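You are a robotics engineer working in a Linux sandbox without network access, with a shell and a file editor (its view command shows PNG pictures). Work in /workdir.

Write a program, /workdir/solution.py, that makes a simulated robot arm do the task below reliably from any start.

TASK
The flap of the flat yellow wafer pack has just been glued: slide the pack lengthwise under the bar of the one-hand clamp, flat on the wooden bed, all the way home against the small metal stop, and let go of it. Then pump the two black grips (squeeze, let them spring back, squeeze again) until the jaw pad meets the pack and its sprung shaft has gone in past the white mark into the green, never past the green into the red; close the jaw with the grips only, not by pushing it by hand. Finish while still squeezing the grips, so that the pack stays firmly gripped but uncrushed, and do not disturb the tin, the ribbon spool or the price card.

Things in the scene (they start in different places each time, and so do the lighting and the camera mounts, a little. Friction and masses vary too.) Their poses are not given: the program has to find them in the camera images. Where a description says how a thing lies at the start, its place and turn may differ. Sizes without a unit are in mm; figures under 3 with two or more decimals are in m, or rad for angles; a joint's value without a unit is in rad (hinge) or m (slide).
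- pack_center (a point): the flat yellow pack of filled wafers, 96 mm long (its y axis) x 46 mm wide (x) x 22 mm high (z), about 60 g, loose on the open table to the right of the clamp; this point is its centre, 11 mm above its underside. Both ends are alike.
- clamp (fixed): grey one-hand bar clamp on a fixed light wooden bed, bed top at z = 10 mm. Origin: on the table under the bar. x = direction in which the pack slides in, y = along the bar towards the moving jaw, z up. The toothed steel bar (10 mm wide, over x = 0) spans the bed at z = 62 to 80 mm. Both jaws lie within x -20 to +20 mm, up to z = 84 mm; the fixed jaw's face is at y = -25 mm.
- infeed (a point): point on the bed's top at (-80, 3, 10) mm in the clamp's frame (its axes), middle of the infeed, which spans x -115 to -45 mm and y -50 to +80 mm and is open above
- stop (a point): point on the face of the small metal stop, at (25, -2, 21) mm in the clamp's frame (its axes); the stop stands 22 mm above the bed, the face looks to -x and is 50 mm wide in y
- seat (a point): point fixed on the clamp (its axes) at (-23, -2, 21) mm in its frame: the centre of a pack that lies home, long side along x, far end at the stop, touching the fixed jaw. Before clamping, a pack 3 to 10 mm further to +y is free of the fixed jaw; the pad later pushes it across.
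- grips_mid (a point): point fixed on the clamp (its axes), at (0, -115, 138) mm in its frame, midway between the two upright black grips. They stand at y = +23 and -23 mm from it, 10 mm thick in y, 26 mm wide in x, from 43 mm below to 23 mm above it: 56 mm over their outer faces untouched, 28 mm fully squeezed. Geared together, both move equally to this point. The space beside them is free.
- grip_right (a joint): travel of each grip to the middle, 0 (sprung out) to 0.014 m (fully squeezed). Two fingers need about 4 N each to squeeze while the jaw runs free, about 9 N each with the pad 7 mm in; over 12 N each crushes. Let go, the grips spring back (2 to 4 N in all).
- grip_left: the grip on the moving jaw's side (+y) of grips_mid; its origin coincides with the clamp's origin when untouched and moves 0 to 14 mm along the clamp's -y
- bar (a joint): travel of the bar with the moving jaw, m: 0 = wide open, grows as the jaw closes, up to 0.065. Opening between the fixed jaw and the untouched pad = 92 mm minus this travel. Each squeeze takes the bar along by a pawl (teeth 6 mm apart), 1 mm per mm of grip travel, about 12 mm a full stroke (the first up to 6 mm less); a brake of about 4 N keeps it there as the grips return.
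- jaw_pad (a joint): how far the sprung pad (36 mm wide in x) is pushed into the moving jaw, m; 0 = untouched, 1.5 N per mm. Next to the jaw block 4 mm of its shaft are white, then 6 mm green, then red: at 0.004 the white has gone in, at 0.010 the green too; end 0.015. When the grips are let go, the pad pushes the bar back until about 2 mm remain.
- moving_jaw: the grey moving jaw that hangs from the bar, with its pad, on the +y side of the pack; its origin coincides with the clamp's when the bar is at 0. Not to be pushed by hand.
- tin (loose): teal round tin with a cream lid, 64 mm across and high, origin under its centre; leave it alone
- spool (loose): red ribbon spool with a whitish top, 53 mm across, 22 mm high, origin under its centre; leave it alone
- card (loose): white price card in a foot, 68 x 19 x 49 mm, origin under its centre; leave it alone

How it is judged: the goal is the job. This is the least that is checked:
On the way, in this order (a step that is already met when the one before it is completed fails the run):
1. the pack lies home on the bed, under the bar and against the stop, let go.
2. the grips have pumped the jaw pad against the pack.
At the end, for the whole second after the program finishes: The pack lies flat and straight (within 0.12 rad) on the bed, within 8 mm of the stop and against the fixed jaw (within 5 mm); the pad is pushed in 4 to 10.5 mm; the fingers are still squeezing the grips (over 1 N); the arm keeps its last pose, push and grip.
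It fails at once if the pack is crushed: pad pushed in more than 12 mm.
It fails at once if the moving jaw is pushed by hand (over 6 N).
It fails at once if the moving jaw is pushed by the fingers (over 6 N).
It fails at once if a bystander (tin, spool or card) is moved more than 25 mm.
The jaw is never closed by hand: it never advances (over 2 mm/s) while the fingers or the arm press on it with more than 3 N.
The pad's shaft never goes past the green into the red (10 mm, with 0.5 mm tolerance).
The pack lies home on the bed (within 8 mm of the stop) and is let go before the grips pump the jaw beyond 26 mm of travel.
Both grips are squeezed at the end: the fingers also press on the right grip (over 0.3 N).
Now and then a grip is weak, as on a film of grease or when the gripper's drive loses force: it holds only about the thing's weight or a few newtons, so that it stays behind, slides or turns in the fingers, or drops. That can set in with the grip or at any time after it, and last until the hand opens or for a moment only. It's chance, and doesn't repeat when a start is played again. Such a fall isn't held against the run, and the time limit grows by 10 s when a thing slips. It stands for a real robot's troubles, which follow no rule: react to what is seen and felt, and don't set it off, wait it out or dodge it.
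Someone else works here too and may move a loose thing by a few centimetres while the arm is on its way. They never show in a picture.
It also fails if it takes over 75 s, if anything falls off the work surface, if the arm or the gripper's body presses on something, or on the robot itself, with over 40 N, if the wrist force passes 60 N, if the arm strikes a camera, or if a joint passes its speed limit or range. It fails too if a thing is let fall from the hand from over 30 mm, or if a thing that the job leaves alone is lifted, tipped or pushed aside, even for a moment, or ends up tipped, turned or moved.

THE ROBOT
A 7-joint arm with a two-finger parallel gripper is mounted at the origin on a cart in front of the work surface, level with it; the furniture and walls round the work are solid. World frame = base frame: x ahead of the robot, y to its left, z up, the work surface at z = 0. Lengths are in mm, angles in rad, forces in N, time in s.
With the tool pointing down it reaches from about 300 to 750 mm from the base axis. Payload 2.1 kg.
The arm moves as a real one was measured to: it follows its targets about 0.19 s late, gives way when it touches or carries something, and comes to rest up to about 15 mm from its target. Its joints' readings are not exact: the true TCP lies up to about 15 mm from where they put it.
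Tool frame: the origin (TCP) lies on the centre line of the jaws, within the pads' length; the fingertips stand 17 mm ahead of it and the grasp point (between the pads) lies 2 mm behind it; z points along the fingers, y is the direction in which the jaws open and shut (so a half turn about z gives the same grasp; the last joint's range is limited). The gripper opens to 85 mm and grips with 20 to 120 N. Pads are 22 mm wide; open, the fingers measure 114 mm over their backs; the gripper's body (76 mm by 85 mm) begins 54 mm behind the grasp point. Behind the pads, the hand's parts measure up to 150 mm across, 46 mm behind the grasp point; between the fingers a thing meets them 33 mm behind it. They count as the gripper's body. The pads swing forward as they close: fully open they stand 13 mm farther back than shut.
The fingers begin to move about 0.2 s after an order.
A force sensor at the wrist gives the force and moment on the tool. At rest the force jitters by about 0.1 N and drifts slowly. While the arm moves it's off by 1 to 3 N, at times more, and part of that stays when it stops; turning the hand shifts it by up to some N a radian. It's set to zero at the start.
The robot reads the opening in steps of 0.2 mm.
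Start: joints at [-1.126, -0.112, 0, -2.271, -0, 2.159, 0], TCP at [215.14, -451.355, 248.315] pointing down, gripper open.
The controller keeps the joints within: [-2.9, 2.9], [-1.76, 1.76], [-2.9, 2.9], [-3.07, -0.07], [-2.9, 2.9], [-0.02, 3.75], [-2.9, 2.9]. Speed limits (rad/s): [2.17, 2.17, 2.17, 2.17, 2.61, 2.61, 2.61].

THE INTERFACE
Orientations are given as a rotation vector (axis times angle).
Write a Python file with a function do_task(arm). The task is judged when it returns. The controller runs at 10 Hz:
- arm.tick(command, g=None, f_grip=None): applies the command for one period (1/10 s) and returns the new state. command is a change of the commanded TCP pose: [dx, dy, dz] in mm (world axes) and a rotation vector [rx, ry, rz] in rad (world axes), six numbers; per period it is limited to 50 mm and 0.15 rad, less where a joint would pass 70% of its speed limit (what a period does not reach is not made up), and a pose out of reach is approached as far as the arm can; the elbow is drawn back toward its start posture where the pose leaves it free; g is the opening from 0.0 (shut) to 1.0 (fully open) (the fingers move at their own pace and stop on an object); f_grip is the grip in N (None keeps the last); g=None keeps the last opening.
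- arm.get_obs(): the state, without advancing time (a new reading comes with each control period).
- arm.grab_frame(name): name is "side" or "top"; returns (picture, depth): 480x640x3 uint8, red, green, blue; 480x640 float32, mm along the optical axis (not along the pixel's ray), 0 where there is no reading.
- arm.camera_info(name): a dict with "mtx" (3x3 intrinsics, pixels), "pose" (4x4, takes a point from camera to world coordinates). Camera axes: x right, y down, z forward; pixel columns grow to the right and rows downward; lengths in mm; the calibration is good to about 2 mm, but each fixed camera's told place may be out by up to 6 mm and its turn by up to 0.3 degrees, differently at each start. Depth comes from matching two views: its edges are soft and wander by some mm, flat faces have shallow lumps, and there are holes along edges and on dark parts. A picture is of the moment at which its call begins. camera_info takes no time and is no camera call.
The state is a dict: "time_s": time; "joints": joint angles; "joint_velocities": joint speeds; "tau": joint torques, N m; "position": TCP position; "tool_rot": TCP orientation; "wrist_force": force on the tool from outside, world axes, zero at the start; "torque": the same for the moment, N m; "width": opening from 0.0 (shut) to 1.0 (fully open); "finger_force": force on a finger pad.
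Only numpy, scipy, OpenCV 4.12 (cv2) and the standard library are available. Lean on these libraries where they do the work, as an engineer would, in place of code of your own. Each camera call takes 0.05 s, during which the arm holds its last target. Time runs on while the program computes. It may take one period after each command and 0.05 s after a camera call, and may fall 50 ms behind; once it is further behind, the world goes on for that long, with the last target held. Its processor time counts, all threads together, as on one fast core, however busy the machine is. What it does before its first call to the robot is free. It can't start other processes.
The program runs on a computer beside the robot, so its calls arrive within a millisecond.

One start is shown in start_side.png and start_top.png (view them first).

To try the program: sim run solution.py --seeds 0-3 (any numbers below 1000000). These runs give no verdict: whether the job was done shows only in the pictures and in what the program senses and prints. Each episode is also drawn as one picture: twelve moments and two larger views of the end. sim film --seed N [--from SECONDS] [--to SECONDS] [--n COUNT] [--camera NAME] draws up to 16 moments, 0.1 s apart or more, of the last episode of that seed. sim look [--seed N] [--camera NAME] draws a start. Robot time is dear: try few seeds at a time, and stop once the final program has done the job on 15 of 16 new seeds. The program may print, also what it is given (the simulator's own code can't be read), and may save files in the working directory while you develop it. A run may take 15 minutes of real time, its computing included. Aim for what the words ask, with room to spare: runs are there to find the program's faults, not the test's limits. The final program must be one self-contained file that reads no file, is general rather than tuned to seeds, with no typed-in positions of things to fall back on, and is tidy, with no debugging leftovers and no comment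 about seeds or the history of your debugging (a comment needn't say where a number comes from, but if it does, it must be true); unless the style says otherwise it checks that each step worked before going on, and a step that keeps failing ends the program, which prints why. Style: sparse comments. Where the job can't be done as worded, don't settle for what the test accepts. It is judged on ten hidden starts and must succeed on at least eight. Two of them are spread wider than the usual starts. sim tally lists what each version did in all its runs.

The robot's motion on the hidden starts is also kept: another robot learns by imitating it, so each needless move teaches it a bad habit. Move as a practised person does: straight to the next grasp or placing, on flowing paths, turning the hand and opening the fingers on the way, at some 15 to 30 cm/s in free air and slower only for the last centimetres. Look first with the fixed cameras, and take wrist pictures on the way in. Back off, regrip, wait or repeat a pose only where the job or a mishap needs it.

View /workdir/start_side.png

View /workdir/start_top.png

```bash
cd /workdir; ls -la; sim --help; sim run --help; sim look --help; sim film --help; nproc; python3 -c "import numpy,scipy,cv2;print(numpy.__version__,scipy.__version__)"; python3 -c "import matplotlib"
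```

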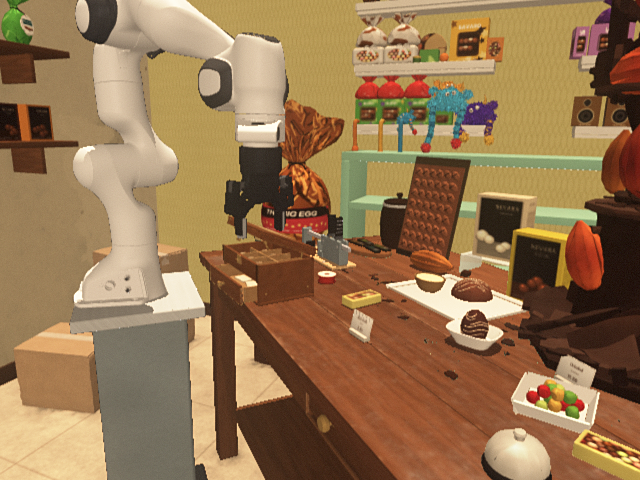

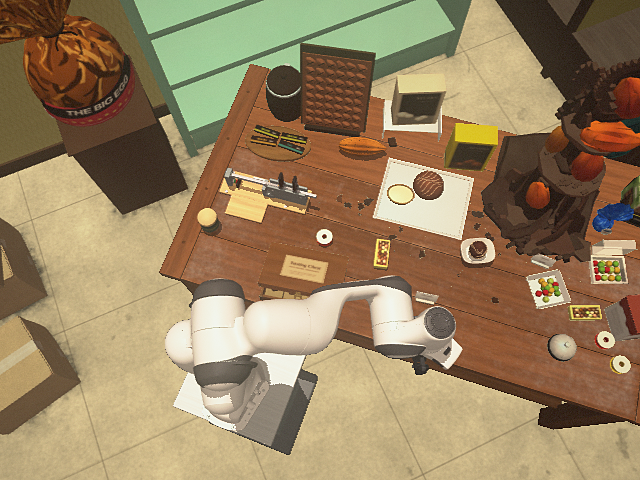

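```text
total 1076
drwxr-xr-x  3 agent agent   4096 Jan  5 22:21 .
drwxr-xr-x 23 root  root    4096 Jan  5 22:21 ..
drwxr-xr-x  2 agent agent   4096 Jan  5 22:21 pics
-rw-r--r--  1 agent agent 526577 Jan  1  1970 start_side.png
-rw-r--r--  1 agent agent 558217 Jan  1  1970 start_top.png
usage: sim [-h] {run,look,film,tally} ...

positional arguments:
  {run,look,film,tally}

options:
  -h, --help            show this help message and exit
usage: sim run [-h] [--seeds SEEDS] [--film] program

positional arguments:
  program

options:
  -h, --help     show this help message and exit
  --seeds SEEDS
  --film
usage: sim look [-h] [--seed SEED] [--camera CAMERA]

options:
  -h, --help       show this help message and exit
  --seed SEED
  --camera CAMERA
usage: sim film [-h] [--seed SEED] [--from START] [--to STOP] [--n N]
                [--camera CAMERA]

options:
  -h, --help       show this help message and exit
  --seed SEED
  --from START
  --to STOP
  --n N
  --camera CAMERA
4
2.3.5 1.16.1
Traceback (most recent call last):
  File "<string>", line 1, in <module>
    import matplotlib
ModuleNotFoundError: No module named 'matplotlib'
```

```bash
cd /workdir; mkdir -p d; cat > cap.py <<'E'
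import numpy as np, time, os
def do_task(arm):
    o={}
    for n in ("top","side"):
        fr=[arm.grab_frame(n) for _ in range(3)]
        o[n+"_rgb"]=np.array([f[0] for f in fr]); o[n+"_d"]=np.array([f[1] for f in fr])
        ci=arm.camera_info(n); o[n+"_K"]=ci["mtx"]; o[n+"_T"]=ci["pose"]
    k=len([f for f in os.listdir("/workdir/d") if f.startswith("cap")])
    np.savez("/workdir/d/cap%d.npz"%(time.time_ns()),**o)
    print(arm.get_obs()); print(ci.keys(), o["top_K"],o["top_T"],o["side_K"],o["side_T"])
E
time sim run cap.py --seeds 0-1; ls d pics; sim tally
```

```text
seed 0: ran (1.6 s)
  peaks (forces smoothed over 0.04 s; joint_speed as a share of its limit): {'wrist_N': 0.05, 'joint_speed': 0.0}
  printed:
    {'time_s': 0.3, 'joints': array([-1.12599780e+00, -1.10209752e-01,  1.46815866e-06, -2.27169683e+00,
           -1.54187882e-06,  2.15927466e+00, -6.30667157e-07]), 'joint_velocities': array([-3.36046101e-04, -3.32479142e-04, -3.17171319e-04,  3.15175277e-04,
           -7.61970611e-05,  3.47086871e-04,  7.79376788e-04]), 'tau': array([ 2.08262687e-02, -2.64947979e+01, -1.17841011e-01,  2.26097074e+01,
            5.91270277e-01,  2.48070746e+00,  4.06543878e-02]), 'position': array([ 214.94108953, -450.93450048,  247.22060342]), 'tool_rot': array([-2.65571777,  1.67611117,  0.00293898]), 'wrist_force': array([-0.05046081, -0.02177808, -0.06576471]), 'torque': array([-0.00030254, -0.00472326,  0.00814088]), 'finger_force': 0.0, 'width': 1.0007377049180328}
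    dict_keys(['mtx', 'pose']) [[576.71450592   0.         320.35796894]
     [  0.         576.71450592 238.51256068]
     [  0.           0.           1.        ]] [[ 3.59259400e-01 -8.71083639e-01  3.34882035e-01 -1.01175218e+02]
     [-9.33236178e-01 -3.35988992e-01  1.27207049e-01 -3.13804339e+02]
     [ 1.70869820e-03 -3.58224359e-01 -9.33633969e-01  1.76019629e+03]
     [ 0.00000000e+00  0.00000000e+00  0.00000000e+00  1.00000000e+00]] [[468.10246934   0.         318.52431934]
     [  0.         468.10246934 239.90803165]
     [  0.           0.           1.        ]] [[ 9.20909028e-01 -1.15094628e-01  3.72397353e-01 -1.32747360e+01]
     [-3.89121001e-01 -2.16039031e-01  8.95495384e-01 -1.28828302e+03]
     [-2.26143447e-02 -9.69577415e-01 -2.43738031e-01  4.27292566e+02]
     [ 0.00000000e+00  0.00000000e+00  0.00000000e+00  1.00000000e+00]]
seed 1: ran (1.6 s)
  peaks (forces smoothed over 0.04 s; joint_speed as a share of its limit): {'wrist_N': 0.05, 'joint_speed': 0.0}
  printed:
    {'time_s': 0.3, 'joints': array([-1.12600067e+00, -1.10208900e-01,  1.76877071e-06, -2.27169823e+00,
           -1.18668008e-06,  2.15927708e+00,  1.35857681e-07]), 'joint_velocities': array([1.04386592e-03, 2.38789015e-06, 4.36184544e-04, 2.62942570e-04,
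           5.23385097e-04, 7.56168626e-04, 9.90048531e-05]), 'tau': array([-1.03566157e-02, -2.65094277e+01, -1.28395898e-01,  2.25924755e+01,
            5.83886747e-01,  2.48366651e+00,  6.27531663e-02]), 'position': array([ 214.93997531, -450.93502079,  247.2197536 ]), 'tool_rot': array([-2.65571468,  1.6761158 ,  0.00293855]), 'wrist_force': array([-0.0728395 , -0.10183279, -0.02591091]), 'torque': array([-0.00613879, -0.01008609, -0.00537157]), 'finger_force': 0.0, 'width': 1.0007377049180328}
    dict_keys(['mtx', 'pose']) [[576.71450592   0.         320.35796894]
     [  0.         576.71450592 238.51256068]
     [  0.           0.           1.        ]] [[ 3.41134671e-01 -8.84640466e-01  3.17865354e-01 -1.01398987e+02]
     [-9.39957365e-01 -3.17293697e-01  1.25717389e-01 -3.24494934e+02]
     [-1.03580166e-02 -3.41666440e-01 -9.39764202e-01  1.75571254e+03]
     [ 0.00000000e+00  0.00000000e+00  0.00000000e+00  1.00000000e+00]] [[468.10246934   0.         318.52431934]
     [  0.         468.10246934 239.90803165]
     [  0.           0.           1.        ]] [[ 9.25410918e-01 -1.13922056e-01  3.61436577e-01  4.30756839e+00]
     [-3.78824383e-01 -2.52088549e-01  8.90473723e-01 -1.28329141e+03]
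     [-1.03305748e-02 -9.60975093e-01 -2.76441948e-01  4.50495129e+02]
     [ 0.00000000e+00  0.00000000e+00  0.00000000e+00  1.00000000e+00]]
2 run
d:
cap1799187710288616897.npz
cap1799187710301722246.npz

pics:
version 1, cap.py: 2 runs, on seeds 0-1; peak wrist force 0 N, highest fall 0 mm, largest shift of a thing to be left alone 0 mm
The program as it stands hasn't run.

real	0m6.756s
user	0m0.020s
sys	0m0.004s
```

```bash
cd /workdir; rm d/*; sed -i '/print/d' cap.py; for s in 0 1 2 3 4 5 6 7; do sim run cap.py --seeds $s >/dev/null; mv d/cap1*.npz d/s$s.npz; done; ls d
cat > v.py <<'E'
import numpy as np, cv2
ims=[]
for s in range(8):
    z=np.load(f'd/s{s}.npz'); ims.append(cv2.resize(z['top_rgb'][0][110:350,150:510],None,fx=1.5,fy=1.5,interpolation=cv2.INTER_CUBIC))
ims.append(ims[0]*0)
cv2.imwrite('pics/a.png',np.vstack([np.hstack(ims[i:i+3]) for i in (0,3,6)])[...,::-1])
z=np.load('d/s0.npz')
a=cv2.resize(z['top_rgb'][0][140:260,190:350],None,fx=6,fy=6,interpolation=cv2.INTER_CUBIC)
b=cv2.resize(z['side_rgb'][0][200:320,250:410],None,fx=6,fy=6,interpolation=cv2.INTER_CUBIC)
cv2.imwrite('pics/b.png',np.vstack([a,b])[...,::-1])
E
python3 v.py; sim look --seed 0; sim look --seed 0 --camera foo
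```

View /workdir/pics/a.png

View /workdir/pics/b.png

```text
s0.npz
s1.npz
s2.npz
s3.npz
s4.npz
s5.npz
s6.npz
s7.npz
picture: /workdir/pics/look_1.png
refused: cameras: side, top
```

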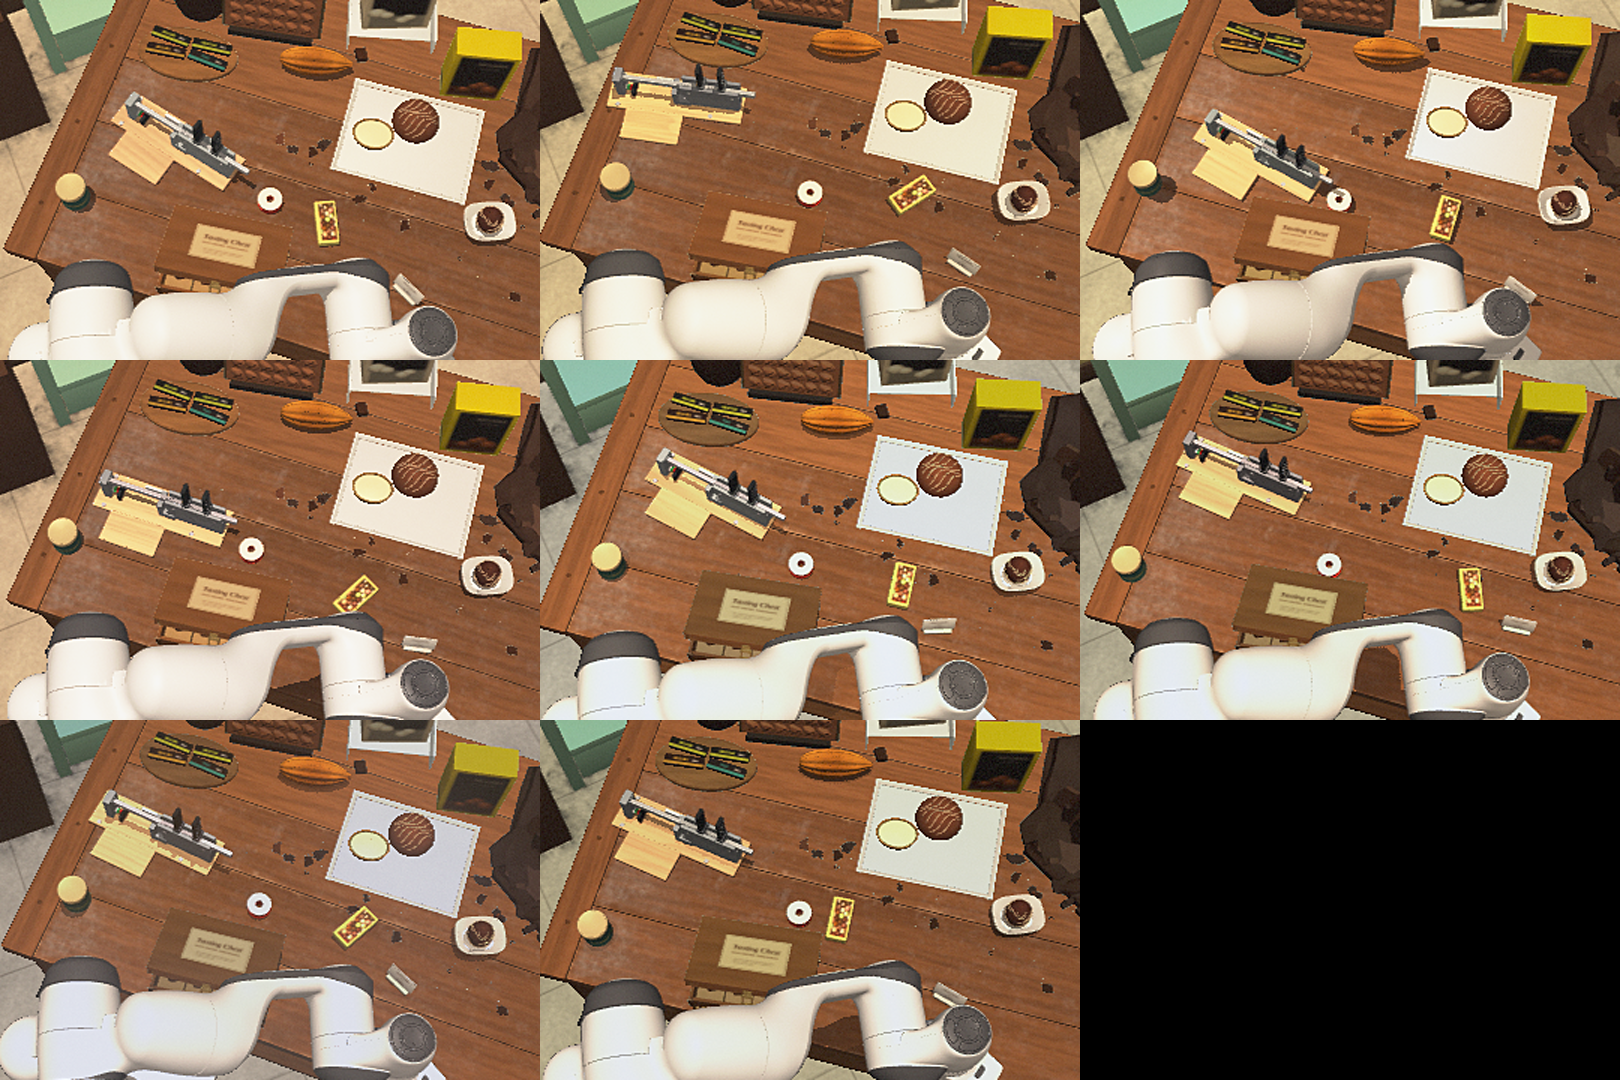

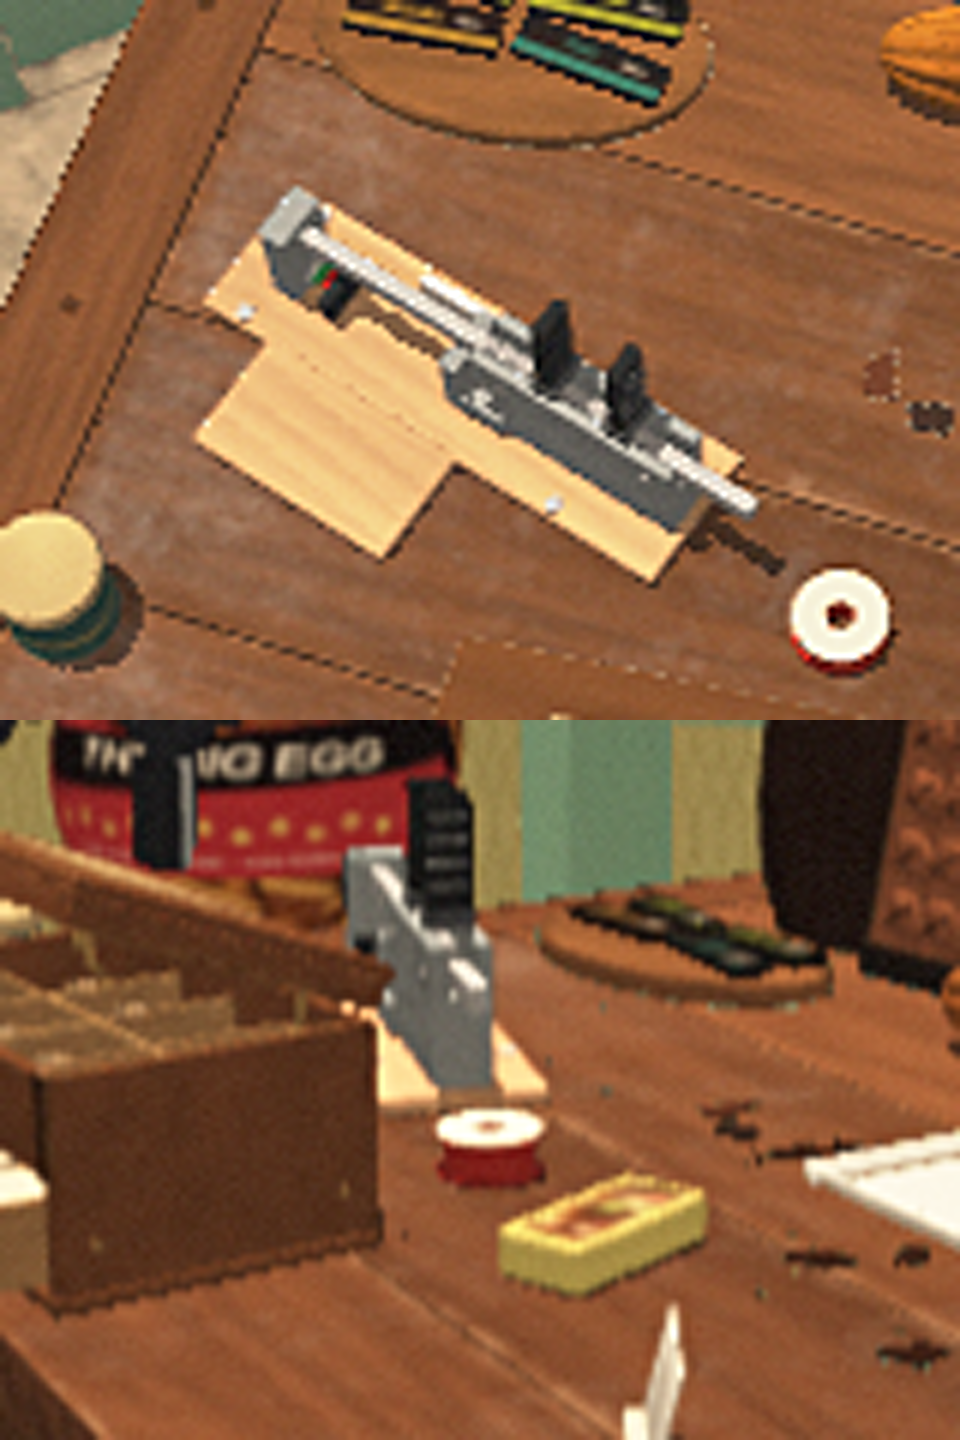

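```bash
cd /workdir; cat > u.py <<'E'
import numpy as np, cv2
def cloud(d,K,T):
    v,u=np.mgrid[:480,:640]
    p=np.stack([(u-K[0,2])/K[0,0]*d,(v-K[1,2])/K[1,1]*d,d],-1)
    return p@T[:3,:3].T+T[:3,3]
def proj(P,K,T):
    c=(P-T[:3,3])@T[:3,:3]
    return c[...,:2]/c[...,2:]*K[0,0]+K[:2,2]
E
cat > v.py <<'E'
from u import *
z=np.load('d/s0.npz'); K,T=z['top_K'],z['top_T']
d=z['top_d'][0]; P=cloud(d,K,T)
h=cv2.applyColorMap(np.clip((P[...,2]+20)*255/200,0,255).astype(np.uint8),cv2.COLORMAP_TURBO); h[d==0]=0
a=cv2.resize(h[110:330,170:490],None,fx=4,fy=4,interpolation=0)
X,Y=np.meshgrid(np.arange(850,150,-1.),np.arange(500,-780,-1.),indexing='ij')
uv=proj(np.stack([X,Y,X*0+10],-1),K,T).astype(np.float32)
o=cv2.remap(z['top_rgb'][0],uv[...,0],uv[...,1],cv2.INTER_CUBIC)[...,::-1].copy()
for x in range(200,900,100): cv2.line(o,(0,850-x),(1280,850-x),(255,255,0),1); cv2.putText(o,str(x),(0,850-x),0,.5,(255,255,255))
for y in range(-700,600,100): cv2.line(o,(500-y,0),(500-y,700),(255,255,0),1); cv2.putText(o,str(y),(500-y,15),0,.5,(255,255,255))
cv2.imwrite('pics/a.png',np.vstack([a,o]))
print(np.std((z['top_d'][0]-z['top_d'][1])[(z['top_d'][0]>0)&(z['top_d'][1]>0)]), np.std(z['top_rgb'][0]*1.-z['top_rgb'][1]))
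for s in range(8):
  z=np.load(f'd/s{s}.npz')
  for n in('top','side'):
    d=z[n+'_d'][0];P=cloud(d,z[n+'_K'],z[n+'_T'])
    m=(d>0)&(abs(P[...,2])<20)&(P[...,0]>300)&(P[...,0]<750)&(P[...,1]>-500)&(P[...,1]<300)
    Q=P[m]
    for i in range(4):
        A=np.c_[Q[:,:2]-[500,0],np.ones(len(Q))];c=np.linalg.lstsq(A,Q[:,2],rcond=None)[0];r=Q[:,2]-A@c;Q=Q[abs(r)<2*r.std()]
    print(s,n,c.round(4),r.std().round(2))
E
python3 v.py
```

View /workdir/pics/a.png

```text
13.116708 3.321628718756559
0 top [ 0.0083  0.0021 -1.1783] 6.96
0 side [ 0.0084  0.0053 -0.1953] 2.87
1 top [ 1.300e-03  1.400e-03 -1.382e+00] 6.06
1 side [ 0.0182 -0.0042 -2.1908] 3.21
2 top [6.8000e-03 1.6000e-03 8.5768e+00] 5.6
2 side [1.1400e-02 3.0000e-03 5.8275e+00] 2.76
3 top [-1.5000e-03 -3.7000e-03  4.2262e+00] 6.58
3 side [ 0.0136 -0.0095 -7.4369] 3.33
4 top [0.0109 0.0066 4.2618] 6.55
4 side [5.2000e-03 8.0000e-03 5.3031e+00] 2.94
5 top [ 0.009  -0.0037  0.1821] 6.68
5 side [ 1.1300e-02 -1.8000e-03  4.0207e+00] 3.24
6 top [ 2.4000e-03 -2.0000e-04  4.8989e+00] 6.59
6 side [1.0000e-02 5.0000e-04 2.6573e+00] 2.96
7 top [0.023  0.0064 1.8659] 6.1
7 side [ 8.5000e-03 -1.7000e-03  3.1245e+00] 2.63
```

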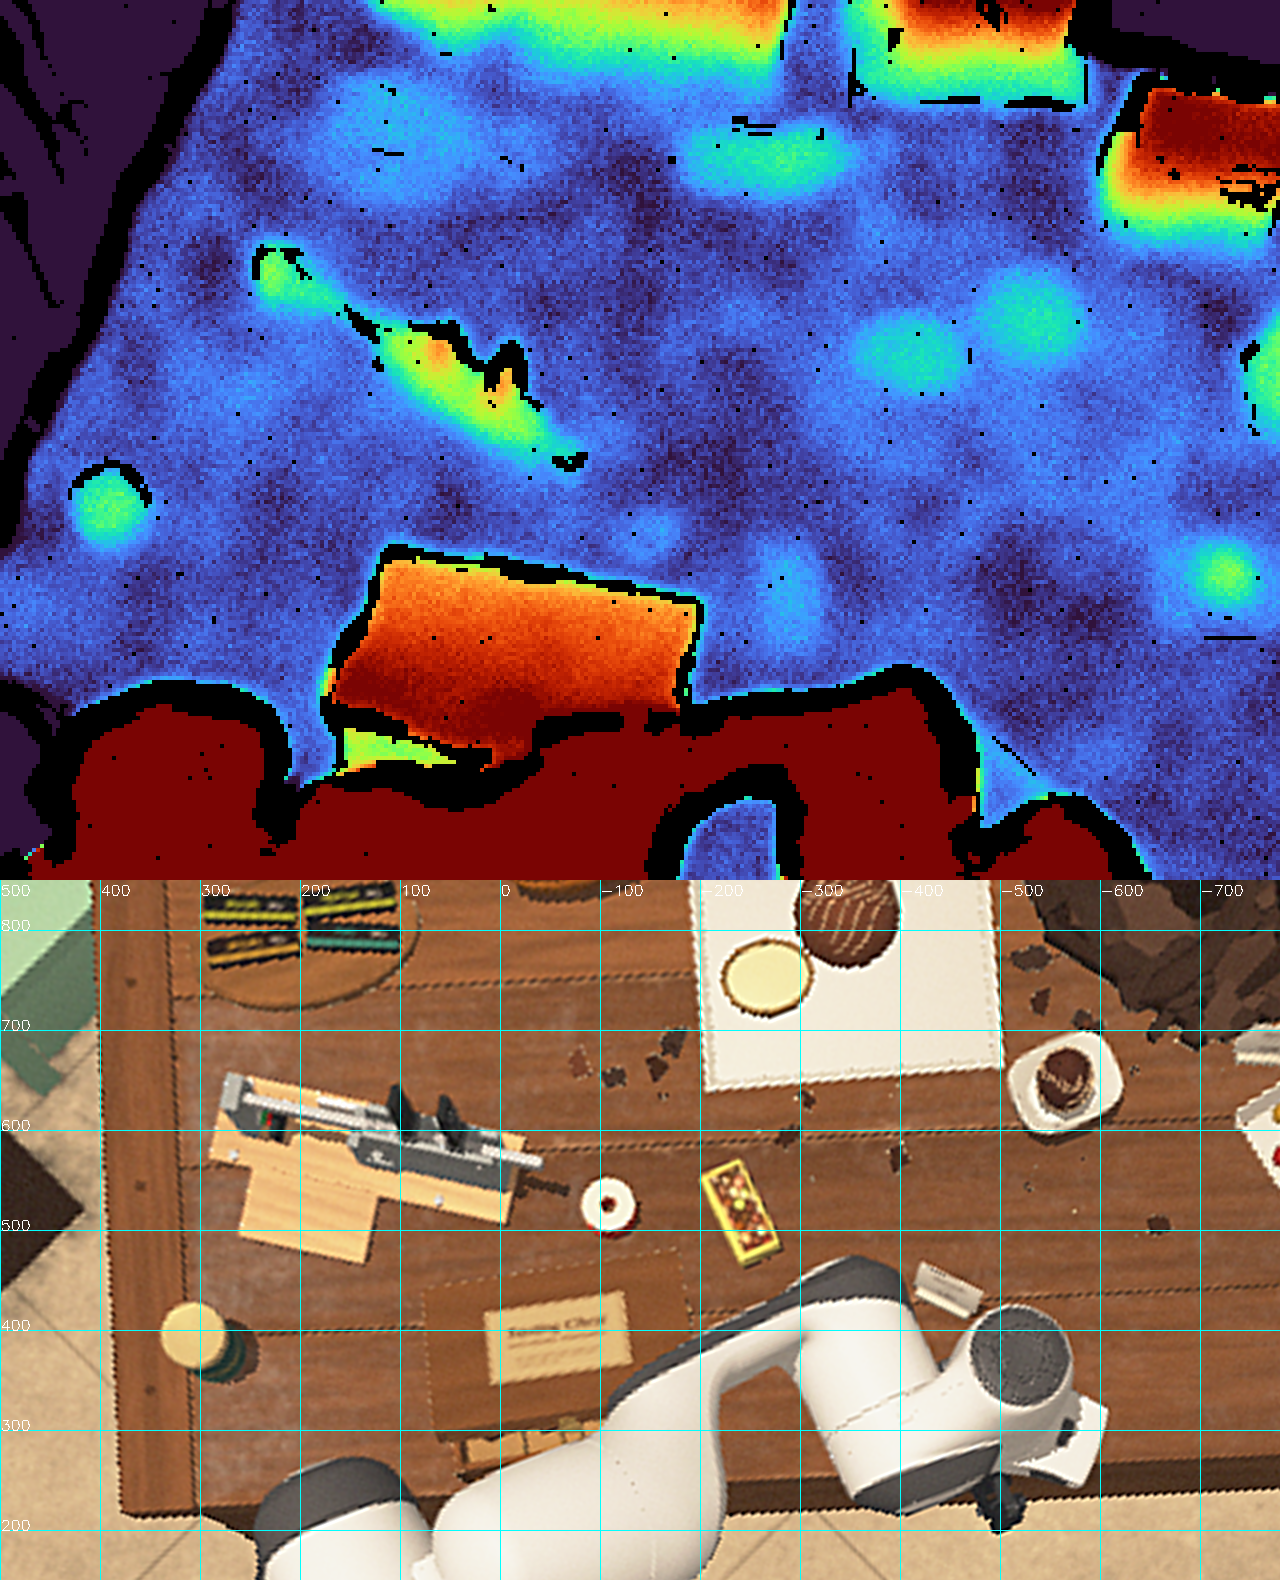

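```bash
cd /workdir; cat > v.py <<'E'
from u import *
z=np.load('d/s0.npz'); K,T=z['top_K'],z['top_T']
a=cv2.resize(z['side_rgb'].mean(0).astype(np.uint8)[90:250,200:320],None,fx=5,fy=5,interpolation=cv2.INTER_CUBIC)
a=(255*(a/255.)**.6).astype(np.uint8)
X,Y=np.meshgrid(np.arange(750,350,-.5),np.arange(350,-100,-.5),indexing='ij')
uv=proj(np.stack([X,Y,X*0+10],-1),K,T).astype(np.float32)
o=cv2.remap(z['top_rgb'].mean(0).astype(np.uint8),uv[...,0],uv[...,1],cv2.INTER_CUBIC)
cv2.imwrite('pics/a.png',np.hstack([o,a])[...,::-1])
rows=[]
for s in range(8):
    z=np.load(f'd/s{s}.npz'); im=z['top_rgb'][0][140:300,190:450].astype(np.float32); sd=z['side_rgb'][0][200:360,260:460].astype(np.float32)
    im=np.hstack([im,sd]);r,g,b=cv2.split(im)
    y=np.clip((g-b)-1.5*np.abs(r-g),0,60)*4
    rows.append(np.hstack([im,np.dstack([y]*3)]).astype(np.uint8))
cv2.imwrite('pics/b.png',np.hstack([np.vstack(rows[:4]),np.vstack(rows[4:])])[...,::-1])
z=np.load('d/s0.npz');print(z['top_rgb'][0][215,240],z['top_rgb'][0][235,250],z['top_rgb'][0][258,355:380],z['side_rgb'][0][275:300,345])
E
python3 v.py
```

View /workdir/pics/a.png

View /workdir/pics/b.png

```text
[243 198 132] [139  96  67] [[127  83  50]
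 [127  78  45]
 [128  78  48]
 [123  75  45]
 [121  70  46]
 [155 121  61]
 [255 246 117]
 [252 244 118]
 [233 172  91]
 [119  62  40]
 [151  81  48]
 [108  60  37]
 [ 90  50  32]
 [103  64  34]
 [ 99  55  32]
 [164  86  53]
 [145  77  48]
 [134  85  58]
 [220 177 108]
 [255 240 113]
 [ 66  43  32]
 [147  95  68]
 [145  96  69]
 [142  92  65]
 [137  83  51]] [[134  78  45]
 [134  77  48]
 [129  74  44]
 [134  80  49]
 [203 150  78]
 [238 178  93]
 [216 135  68]
 [184  97  47]
 [179  96  53]
 [192 116  75]
 [190 115  70]
 [224 155  80]
 [251 229 117]
 [237 206 102]
 [173 147  73]
 [163 140  67]
 [167 140  66]
 [169 145  71]
 [170 147  70]
 [165 141  65]
 [127 103  53]
 [130  76  46]
 [152  89  53]
 [151  86  52]
 [153  87  54]]
```

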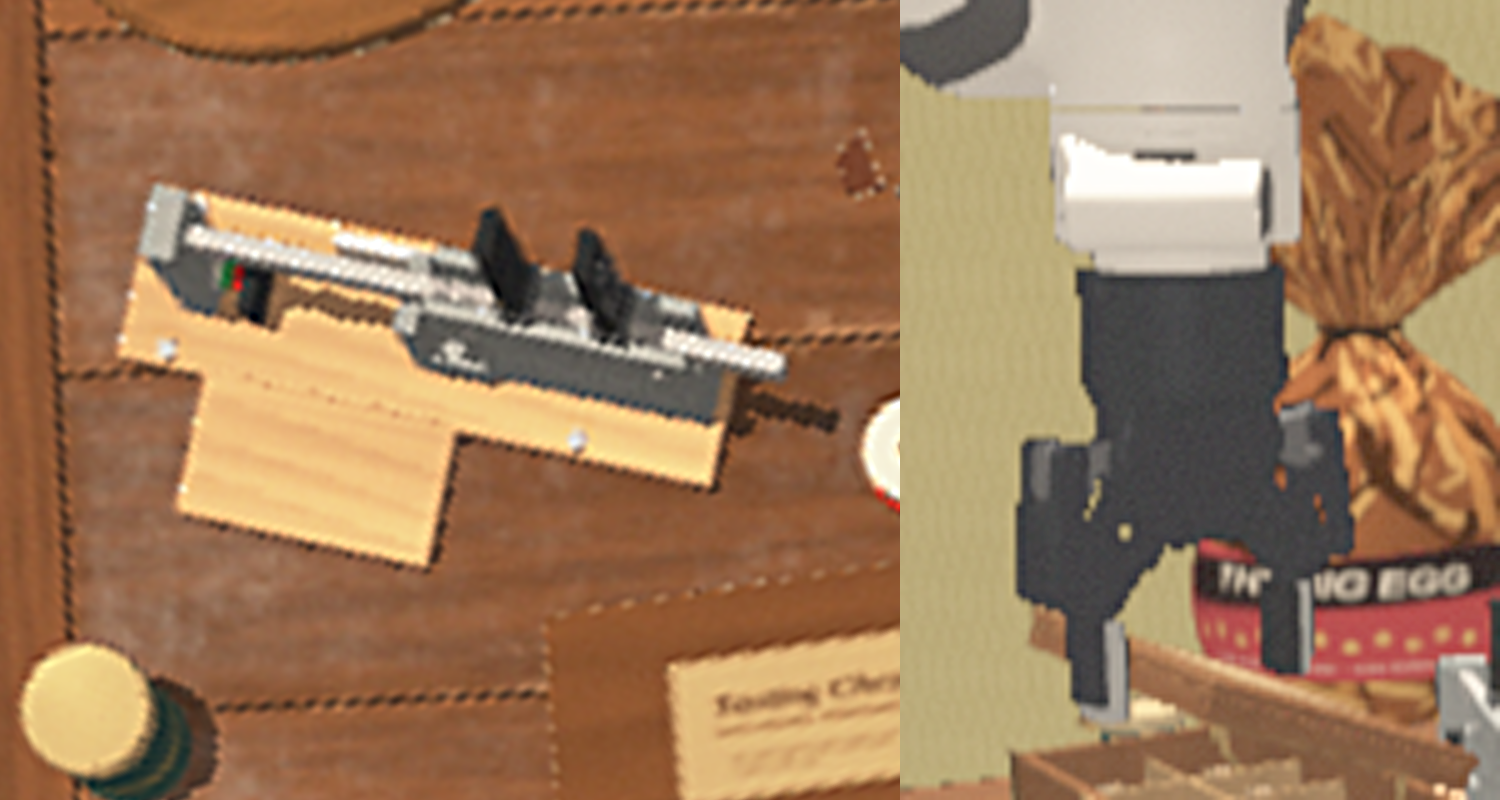

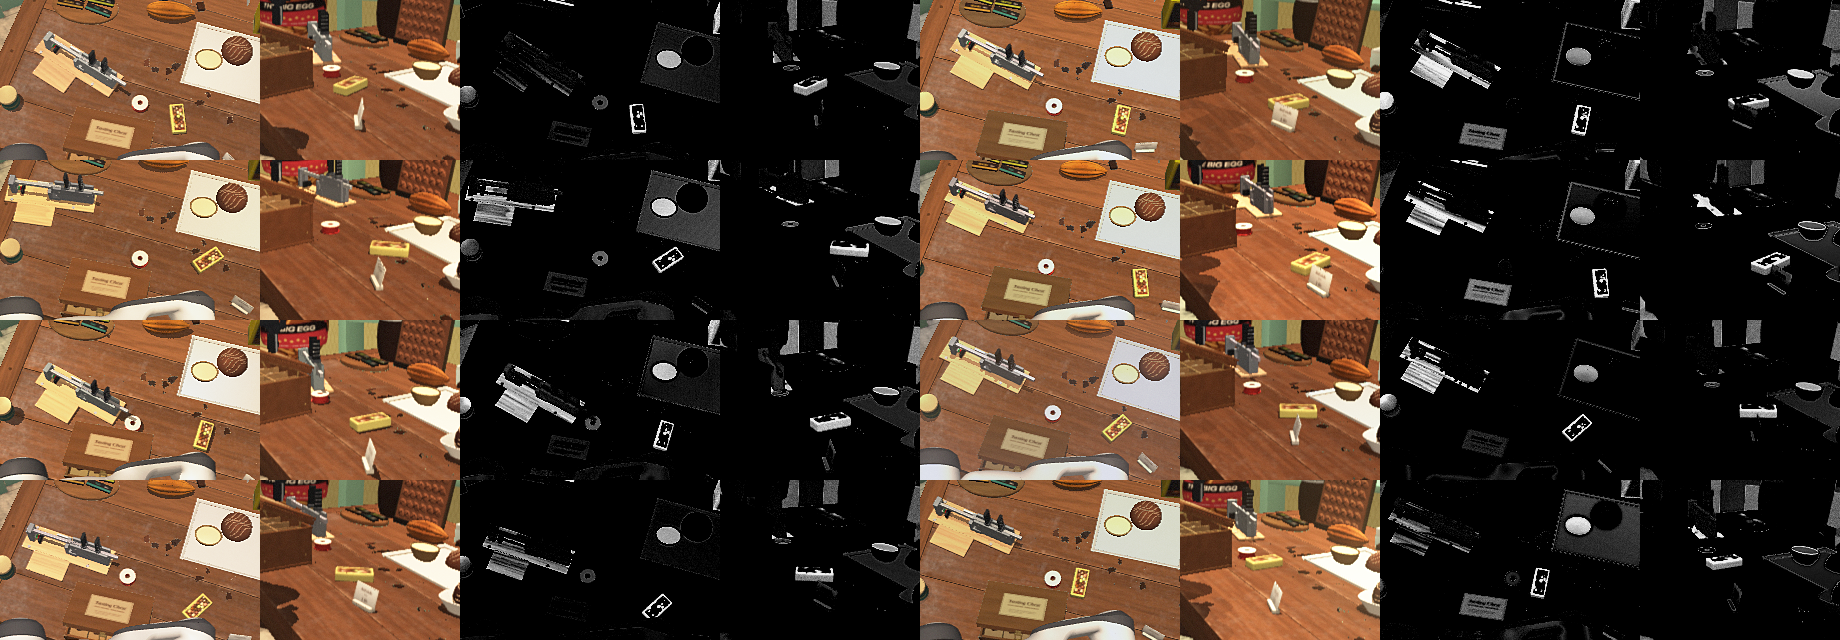

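```bash
cd /workdir; cat > per.py <<'E'
import cv2
import numpy as np
from scipy.ndimage import map_coordinates
from scipy.optimize import least_squares
from scipy.spatial.transform import Rotation

cv2.setNumThreads(1)

PACK = np.array([96.0, 46.0, 22.0])
BED_Z = 10.0
BED = np.array([(45, -182), (-45, -182), (-45, -50), (-115, -50),
                (-115, 80), (-45, 80), (-45, 122), (45, 122)], float)
CUBE = np.array([(x, y, z) for x in (-.5, .5) for y in (-.5, .5) for z in (-.5, .5)])
SQUARE = np.array([(-.5, -.5), (.5, -.5), (.5, .5), (-.5, .5)])


def rot_z(yaw):
    c, s = np.cos(yaw), np.sin(yaw)
    return np.array([[c, -s, 0], [s, c, 0], [0, 0, 1]])


class Camera:
    def __init__(self, arm, name):
        info = arm.camera_info(name)
        self.arm, self.name = arm, name
        self.mtx, self.pose = np.array(info["mtx"]), np.array(info["pose"])

    def picture(self):
        return self.arm.grab_frame(self.name)[0].astype(np.float32)

    def project(self, points):
        p = (points - self.pose[:3, 3]) @ self.pose[:3, :3] @ self.mtx.T
        return p[..., :2] / p[..., 2:]

    def plan_view(self, image, low, high, z, step):
        """The plane at height z: columns along world x, rows along world y."""
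        plane = np.array([[step, 0, low[0]], [0, step, low[1]], [0, 0, z], [0, 0, 1.0]])
        h = self.mtx @ np.linalg.inv(self.pose)[:3] @ plane
        size = tuple(int(n) for n in np.subtract(high, low) / step)
        return cv2.warpPerspective(image, h, size, flags=cv2.INTER_LINEAR | cv2.WARP_INVERSE_MAP)


def yellowness(rgb):
    r, g, b = cv2.split(rgb)
    return np.clip((g - b - 1.1 * np.abs(r - g) - 0.06 * g) / (0.2 * g + 8), 0, 1)


def paleness(rgb):
    r, g, b = cv2.split(rgb)
    return g / 255 * np.clip((r - b) / (0.25 * r + 1), 0, 1)


def match_shape(cam, image, low, high, z, step, layers, yaws):
    """Best (score, xy, yaw) of a flat template, given as (polygon, value) layers."""
    half = int(max(np.linalg.norm(p, axis=1).max() for p, _ in layers) / step) + 3
    low, high = np.subtract(low, half * step), np.add(high, half * step)
    view = cam.plan_view(image, low, high, z, step)
    best = (-np.inf, None, None)
    for yaw in yaws:
        template = np.zeros((2 * half + 1,) * 2, np.float32)
        for polygon, value in layers:
            px = polygon @ rot_z(yaw)[:2, :2].T / step + half
            cv2.fillPoly(template, [np.round(px * 16).astype(np.int32)], value, shift=4)
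        template = np.where(template > 0, template / template[template > 0].sum(),
                            template / -template[template < 0].sum())
        _, score, _, at = cv2.minMaxLoc(cv2.matchTemplate(view, template, cv2.TM_CCORR))
        if score > best[0]:
            best = (score, low + (np.array(at) + half) * step, yaw)
    return best


def fit_edges(image, outline, start, reaches, contrast):
    """Fit outline(params) -> (pixels, outward normals) to the image's bright-to-dark edges.

    Returns the parameters and the share of the outline that lies on an edge."""
    params = np.array(start, float)
    for reach in reaches:
        model, normals = outline(params)
        px = model(params)
        t = np.arange(-reach, reach + 0.01, 0.25)
        rays = px[:, None] + normals[:, None] * t[:, None]
        inner, outer = (map_coordinates(image, (rays + s * normals[:, None]).T[::-1], order=1).T
                        for s in (-0.75, 0.75))
        drop = inner - outer
        peak = drop.max(1)
        seen = peak > contrast
        if seen.sum() < 4 * len(params):
            return params, 0.0
        weight = np.clip(drop - 0.5 * peak[:, None], 0, None)
        weight *= np.abs(t - t[drop.argmax(1), None]) < 1.5
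        edge = px[seen] + normals[seen] * (weight[seen] @ t / weight[seen].sum(1))[:, None]
        anchor = params
        fit = least_squares(lambda p: np.r_[((model(p)[seen] - edge) * normals[seen]).sum(1), 0.02 * (p - anchor)],
                            params, loss="cauchy", f_scale=0.5, x_scale="jac", max_nfev=8)
        params = fit.x
    return params, np.sum(np.abs(fit.fun[:seen.sum()]) < 0.8) / len(px)


def along_edges(cam, starts, ends, spacing):
    """Points along 3D edges and, for each, the edge's normal in the picture."""
    points, normals = [], []
    for a, b in zip(starts, ends):
        d = cam.project(b) - cam.project(a)
        n = max(int(np.linalg.norm(d) / spacing), 1)
        points.append(a + (np.arange(n)[:, None] + 1) / (n + 1) * (b - a))
        normals.append(np.tile(np.array([d[1], -d[0]]) / np.linalg.norm(d), (n, 1)))
    return np.vstack(points), np.vstack(normals)


def silhouette(cam, corners, spacing=1.2):
    hull = corners[cv2.convexHull(cam.project(corners).astype(np.float32), returnPoints=False)[:, 0]]
    return along_edges(cam, hull, np.roll(hull, -1, 0), spacing)


def planar_model(cam, points, pose):
    local = (points - [*pose[:2], 0]) @ rot_z(pose[2])
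    return lambda p: cam.project(local @ rot_z(p[2]).T + [*p[:2], 0])


def find_clamp(cam, rgb):
    image = paleness(rgb)
    rim = BED + 14 * np.array([(1, -1), (-1, -1), (-1, -1), (-1, -1), (-1, 1), (-1, 1), (-1, 1), (1, 1)])
    hidden = SQUARE * (80, 340) + (22, -30)
    score, xy, yaw = match_shape(cam, image, (380, -150), (780, 450), BED_Z, 6,
                                 [(rim, -1), (BED, 1), (hidden, 0)], np.arange(-1, 1.01, 0.08))

    def outline(pose):
        corners = np.c_[BED, np.full(len(BED), BED_Z)] @ rot_z(pose[2]).T + [*pose[:2], 0]
        points, normals = along_edges(cam, corners[1:], corners[:-1], 1.2)
        return planar_model(cam, points, pose), normals

    pose, share = fit_edges(image, outline, [*xy, yaw], (4, 2), 0.15)
    return pose, share, score


def find_pack(cam, rgb, low, high, floor=0.0):
    image = yellowness(rgb)
    layers = [(SQUARE * (PACK[:2] + 24), -1), (SQUARE * (PACK[:2] + 6), 0),
              (SQUARE * (PACK[:2] - 3), 1), (SQUARE * (PACK[:2] - 20), -1)]
    score, xy, yaw = match_shape(cam, image, low, high, floor + 0.8 * PACK[2], 4, layers,
                                 np.arange(-8, 8) * np.pi / 16)

    def outline(pose):
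        corners = CUBE * PACK @ rot_z(pose[2]).T + [*pose[:2], floor + PACK[2] / 2]
        points, normals = silhouette(cam, corners)
        return planar_model(cam, points, pose), normals

    pose, share = fit_edges(image, outline, [*xy, yaw], (3, 1.5), 0.4)
    return pose, share, score
E
cat > t.py <<'E'
from per import *
import time
class A:
    def __init__(s,z): s.z=z
    def camera_info(s,n): return dict(mtx=s.z[n+'_K'],pose=s.z[n+'_T'])
if __name__=='__main__':
  np.set_printoptions(precision=3,suppress=True)
  for s in range(8):
    z=dict(np.load(f'd/s{s}.npz')); c=Camera(A(z),'top')
    for k in range(2):
        rgb=z['top_rgb'][k].astype(np.float32)
        t=time.time(); a=find_clamp(c,rgb); t1=time.time(); b=find_pack(c,rgb,(300,-550),(750,100)); t2=time.time()
        print(s,a[0],np.array(a[1:]),b[0],np.array(b[1:]),round(t1-t,3),round(t2-t1,3))
  from u import cloud
  for s in range(8):
    z=np.load(f'd/s{s}.npz'); d=z['top_d'][0]; P=cloud(d,z['top_K'],z['top_T'])[d>0]
    P=P[(P[:,2]>110)&(P[:,2]<260)&(P[:,0]>200)&(P[:,0]<470)&(P[:,1]>-300)&(P[:,1]<200)]
    print(np.percentile(P,[1,99],axis=0).round().ravel(), np.percentile(P[P[:,0]>380,2],95))
E
python3 t.py
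```

```text
0 [588.411 160.565  -0.161] [0.109 0.369] [ 517.055 -240.536    0.448] [0.972 0.624] 0.021 0.015
0 [588.428 160.98   -0.159] [0.116 0.369] [ 517.031 -240.485    0.448] [0.972 0.62 ] 0.017 0.01
1 [603.705 271.379   0.192] [0.13  0.409] [ 569.14  -324.849   -0.625] [0.944 0.675] 0.015 0.011
1 [603.597 271.54    0.193] [0.151 0.409] [ 569.22  -324.915   -0.624] [0.931 0.679] 0.013 0.01
2 [547.247 130.08   -0.141] [0.224 0.409] [ 534.998 -327.861    0.024] [0.971 0.632] 0.014 0.009
2 [551.416 127.474  -0.17 ] [0.211 0.408] [ 535.01  -327.865    0.024] [0.986 0.632] 0.014 0.008
3 [533.667 183.202   0.036] [0.15  0.436] [ 490.9   -319.784   -0.43 ] [0.714 0.54 ] 0.014 0.009
3 [533.646 183.473   0.036] [0.15  0.436] [ 490.845 -319.834   -0.428] [0.714 0.539] 0.015 0.01
4 [608.721 155.737  -0.193] [0.218 0.407] [ 526.21  -335.205    0.075] [0.959 0.626] 0.014 0.01
4 [609.034 158.191  -0.194] [0.17  0.408] [ 526.291 -335.188    0.074] [0.945 0.624] 0.014 0.009
5 [631.964 201.501  -0.102] [0.254 0.397] [ 534.545 -391.524    0.375] [0.986 0.652] 0.014 0.009
5 [632.131 200.919  -0.103] [0.275 0.397] [ 534.558 -391.485    0.373] [0.986 0.652] 0.014 0.009
6 [602.581 224.181  -0.031] [0.252 0.377] [ 556.396 -307.61    -0.421] [0.789 0.654] 0.014 0.01
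6 [601.829 224.313  -0.029] [0.28  0.378] [ 556.404 -307.641   -0.423] [0.817 0.654] 0.013 0.01
7 [605.886 219.835  -0.118] [0.204 0.387] [ 520.947 -200.886    0.096] [0.972 0.592] 0.013 0.009
7 [606.013 219.897  -0.117] [0.23  0.387] [ 520.995 -200.896    0.098] [0.958 0.587] 0.013 0.009
[ 270. -186.  114.  432.   39.  202.] 147.81831268373293
[ 257. -181.  114.  414.   45.  206.] 147.02456301473023
[ 261. -191.  114.  433.   43.  201.] 155.23823882494213
[ 254. -198.  115.  424.   36.  202.] 153.55071477102697
[ 244. -185.  113.  418.   44.  197.] 149.29231875904293
[ 250. -190.  113.  422.   35.  208.] 148.47338859419332
[ 241. -189.  114.  425.   57.  208.] 147.15419900633893
[ 262. -189.  115.  428.   46.  204.] 150.90312133067465
```

```bash
cd /workdir; sed -i 's/corners\[1:\], corners\[:-1\]/corners[:-1], corners[1:]/' per.py; python3 t.py | head -16
cat > v.py <<'E'
from t import *
rows=[]
def crop(im,c,pts,h=24,f=4):
    c=np.round(c).astype(int); a=cv2.resize(im[c[1]-h:c[1]+h,c[0]-h:c[0]+h].astype(np.uint8),None,fx=f,fy=f,interpolation=0)
    if a.ndim==2:a=np.dstack([a]*3)
    for p in pts: cv2.circle(a,tuple(np.round((p-c+h+.5)*f-.5).astype(int)),1,(0,0,255),-1)
    return a
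for s in range(8):
    z=dict(np.load(f'd/s{s}.npz')); c=Camera(A(z),'top');sd=Camera(A(z),'side'); rgb=z['top_rgb'][0].astype(np.float32);r2=z['side_rgb'][0].astype(np.float32)
    p=find_pack(c,rgb,(300,-550),(750,100))[0]
    C=CUBE*PACK@rot_z(p[2]).T+[*p[:2],11]; u=c.project(C);v=sd.project(C)
    rows.append(np.vstack([crop(rgb,u.mean(0),u),crop(yellowness(rgb)*255,u.mean(0),u),crop(r2,v.mean(0),v),crop(yellowness(r2)*255,v.mean(0),v)]))
cv2.imwrite('pics/a.png',np.hstack(rows)[...,::-1])
E
python3 v.py
```

View /workdir/pics/a.png

```text
0 [590.018 161.726  -0.215] [0.912 0.369] [ 517.055 -240.536    0.448] [0.972 0.624] 0.019 0.011
0 [590.019 161.681  -0.215] [0.905 0.369] [ 517.031 -240.485    0.448] [0.972 0.62 ] 0.015 0.011
1 [610.489 267.542   0.199] [0.938 0.409] [ 569.14  -324.849   -0.625] [0.944 0.675] 0.016 0.011
1 [610.502 267.505   0.199] [0.938 0.409] [ 569.22  -324.915   -0.624] [0.931 0.679] 0.014 0.01
2 [548.574 134.766  -0.179] [0.905 0.409] [ 534.998 -327.861    0.024] [0.971 0.632] 0.014 0.009
2 [548.577 134.802  -0.178] [0.905 0.408] [ 535.01  -327.865    0.024] [0.986 0.632] 0.013 0.008
3 [528.639 175.257   0.04 ] [0.872 0.436] [ 490.9   -319.784   -0.43 ] [0.714 0.54 ] 0.015 0.009
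3 [528.654 175.228   0.04 ] [0.878 0.436] [ 490.845 -319.834   -0.428] [0.714 0.539] 0.014 0.009
4 [613.181 149.595  -0.189] [0.864 0.407] [ 526.21  -335.205    0.075] [0.959 0.626] 0.014 0.01
4 [613.182 149.644  -0.189] [0.871 0.408] [ 526.291 -335.188    0.074] [0.945 0.624] 0.014 0.009
5 [638.197 203.534  -0.096] [0.894 0.397] [ 534.545 -391.524    0.375] [0.986 0.652] 0.014 0.009
5 [638.186 203.547  -0.096] [0.887 0.397] [ 534.558 -391.485    0.373] [0.986 0.652] 0.013 0.009
6 [592.524 217.316  -0.049] [0.972 0.377] [ 556.396 -307.61    -0.421] [0.789 0.654] 0.014 0.01
6 [592.514 217.322  -0.048] [0.972 0.378] [ 556.404 -307.641   -0.423] [0.817 0.654] 0.014 0.01
7 [612.023 224.456  -0.115] [0.89  0.387] [ 520.947 -200.886    0.096] [0.972 0.592] 0.014 0.009
7 [612.029 224.453  -0.115] [0.897 0.387] [ 520.995 -200.896    0.098] [0.958 0.587] 0.014 0.01
```

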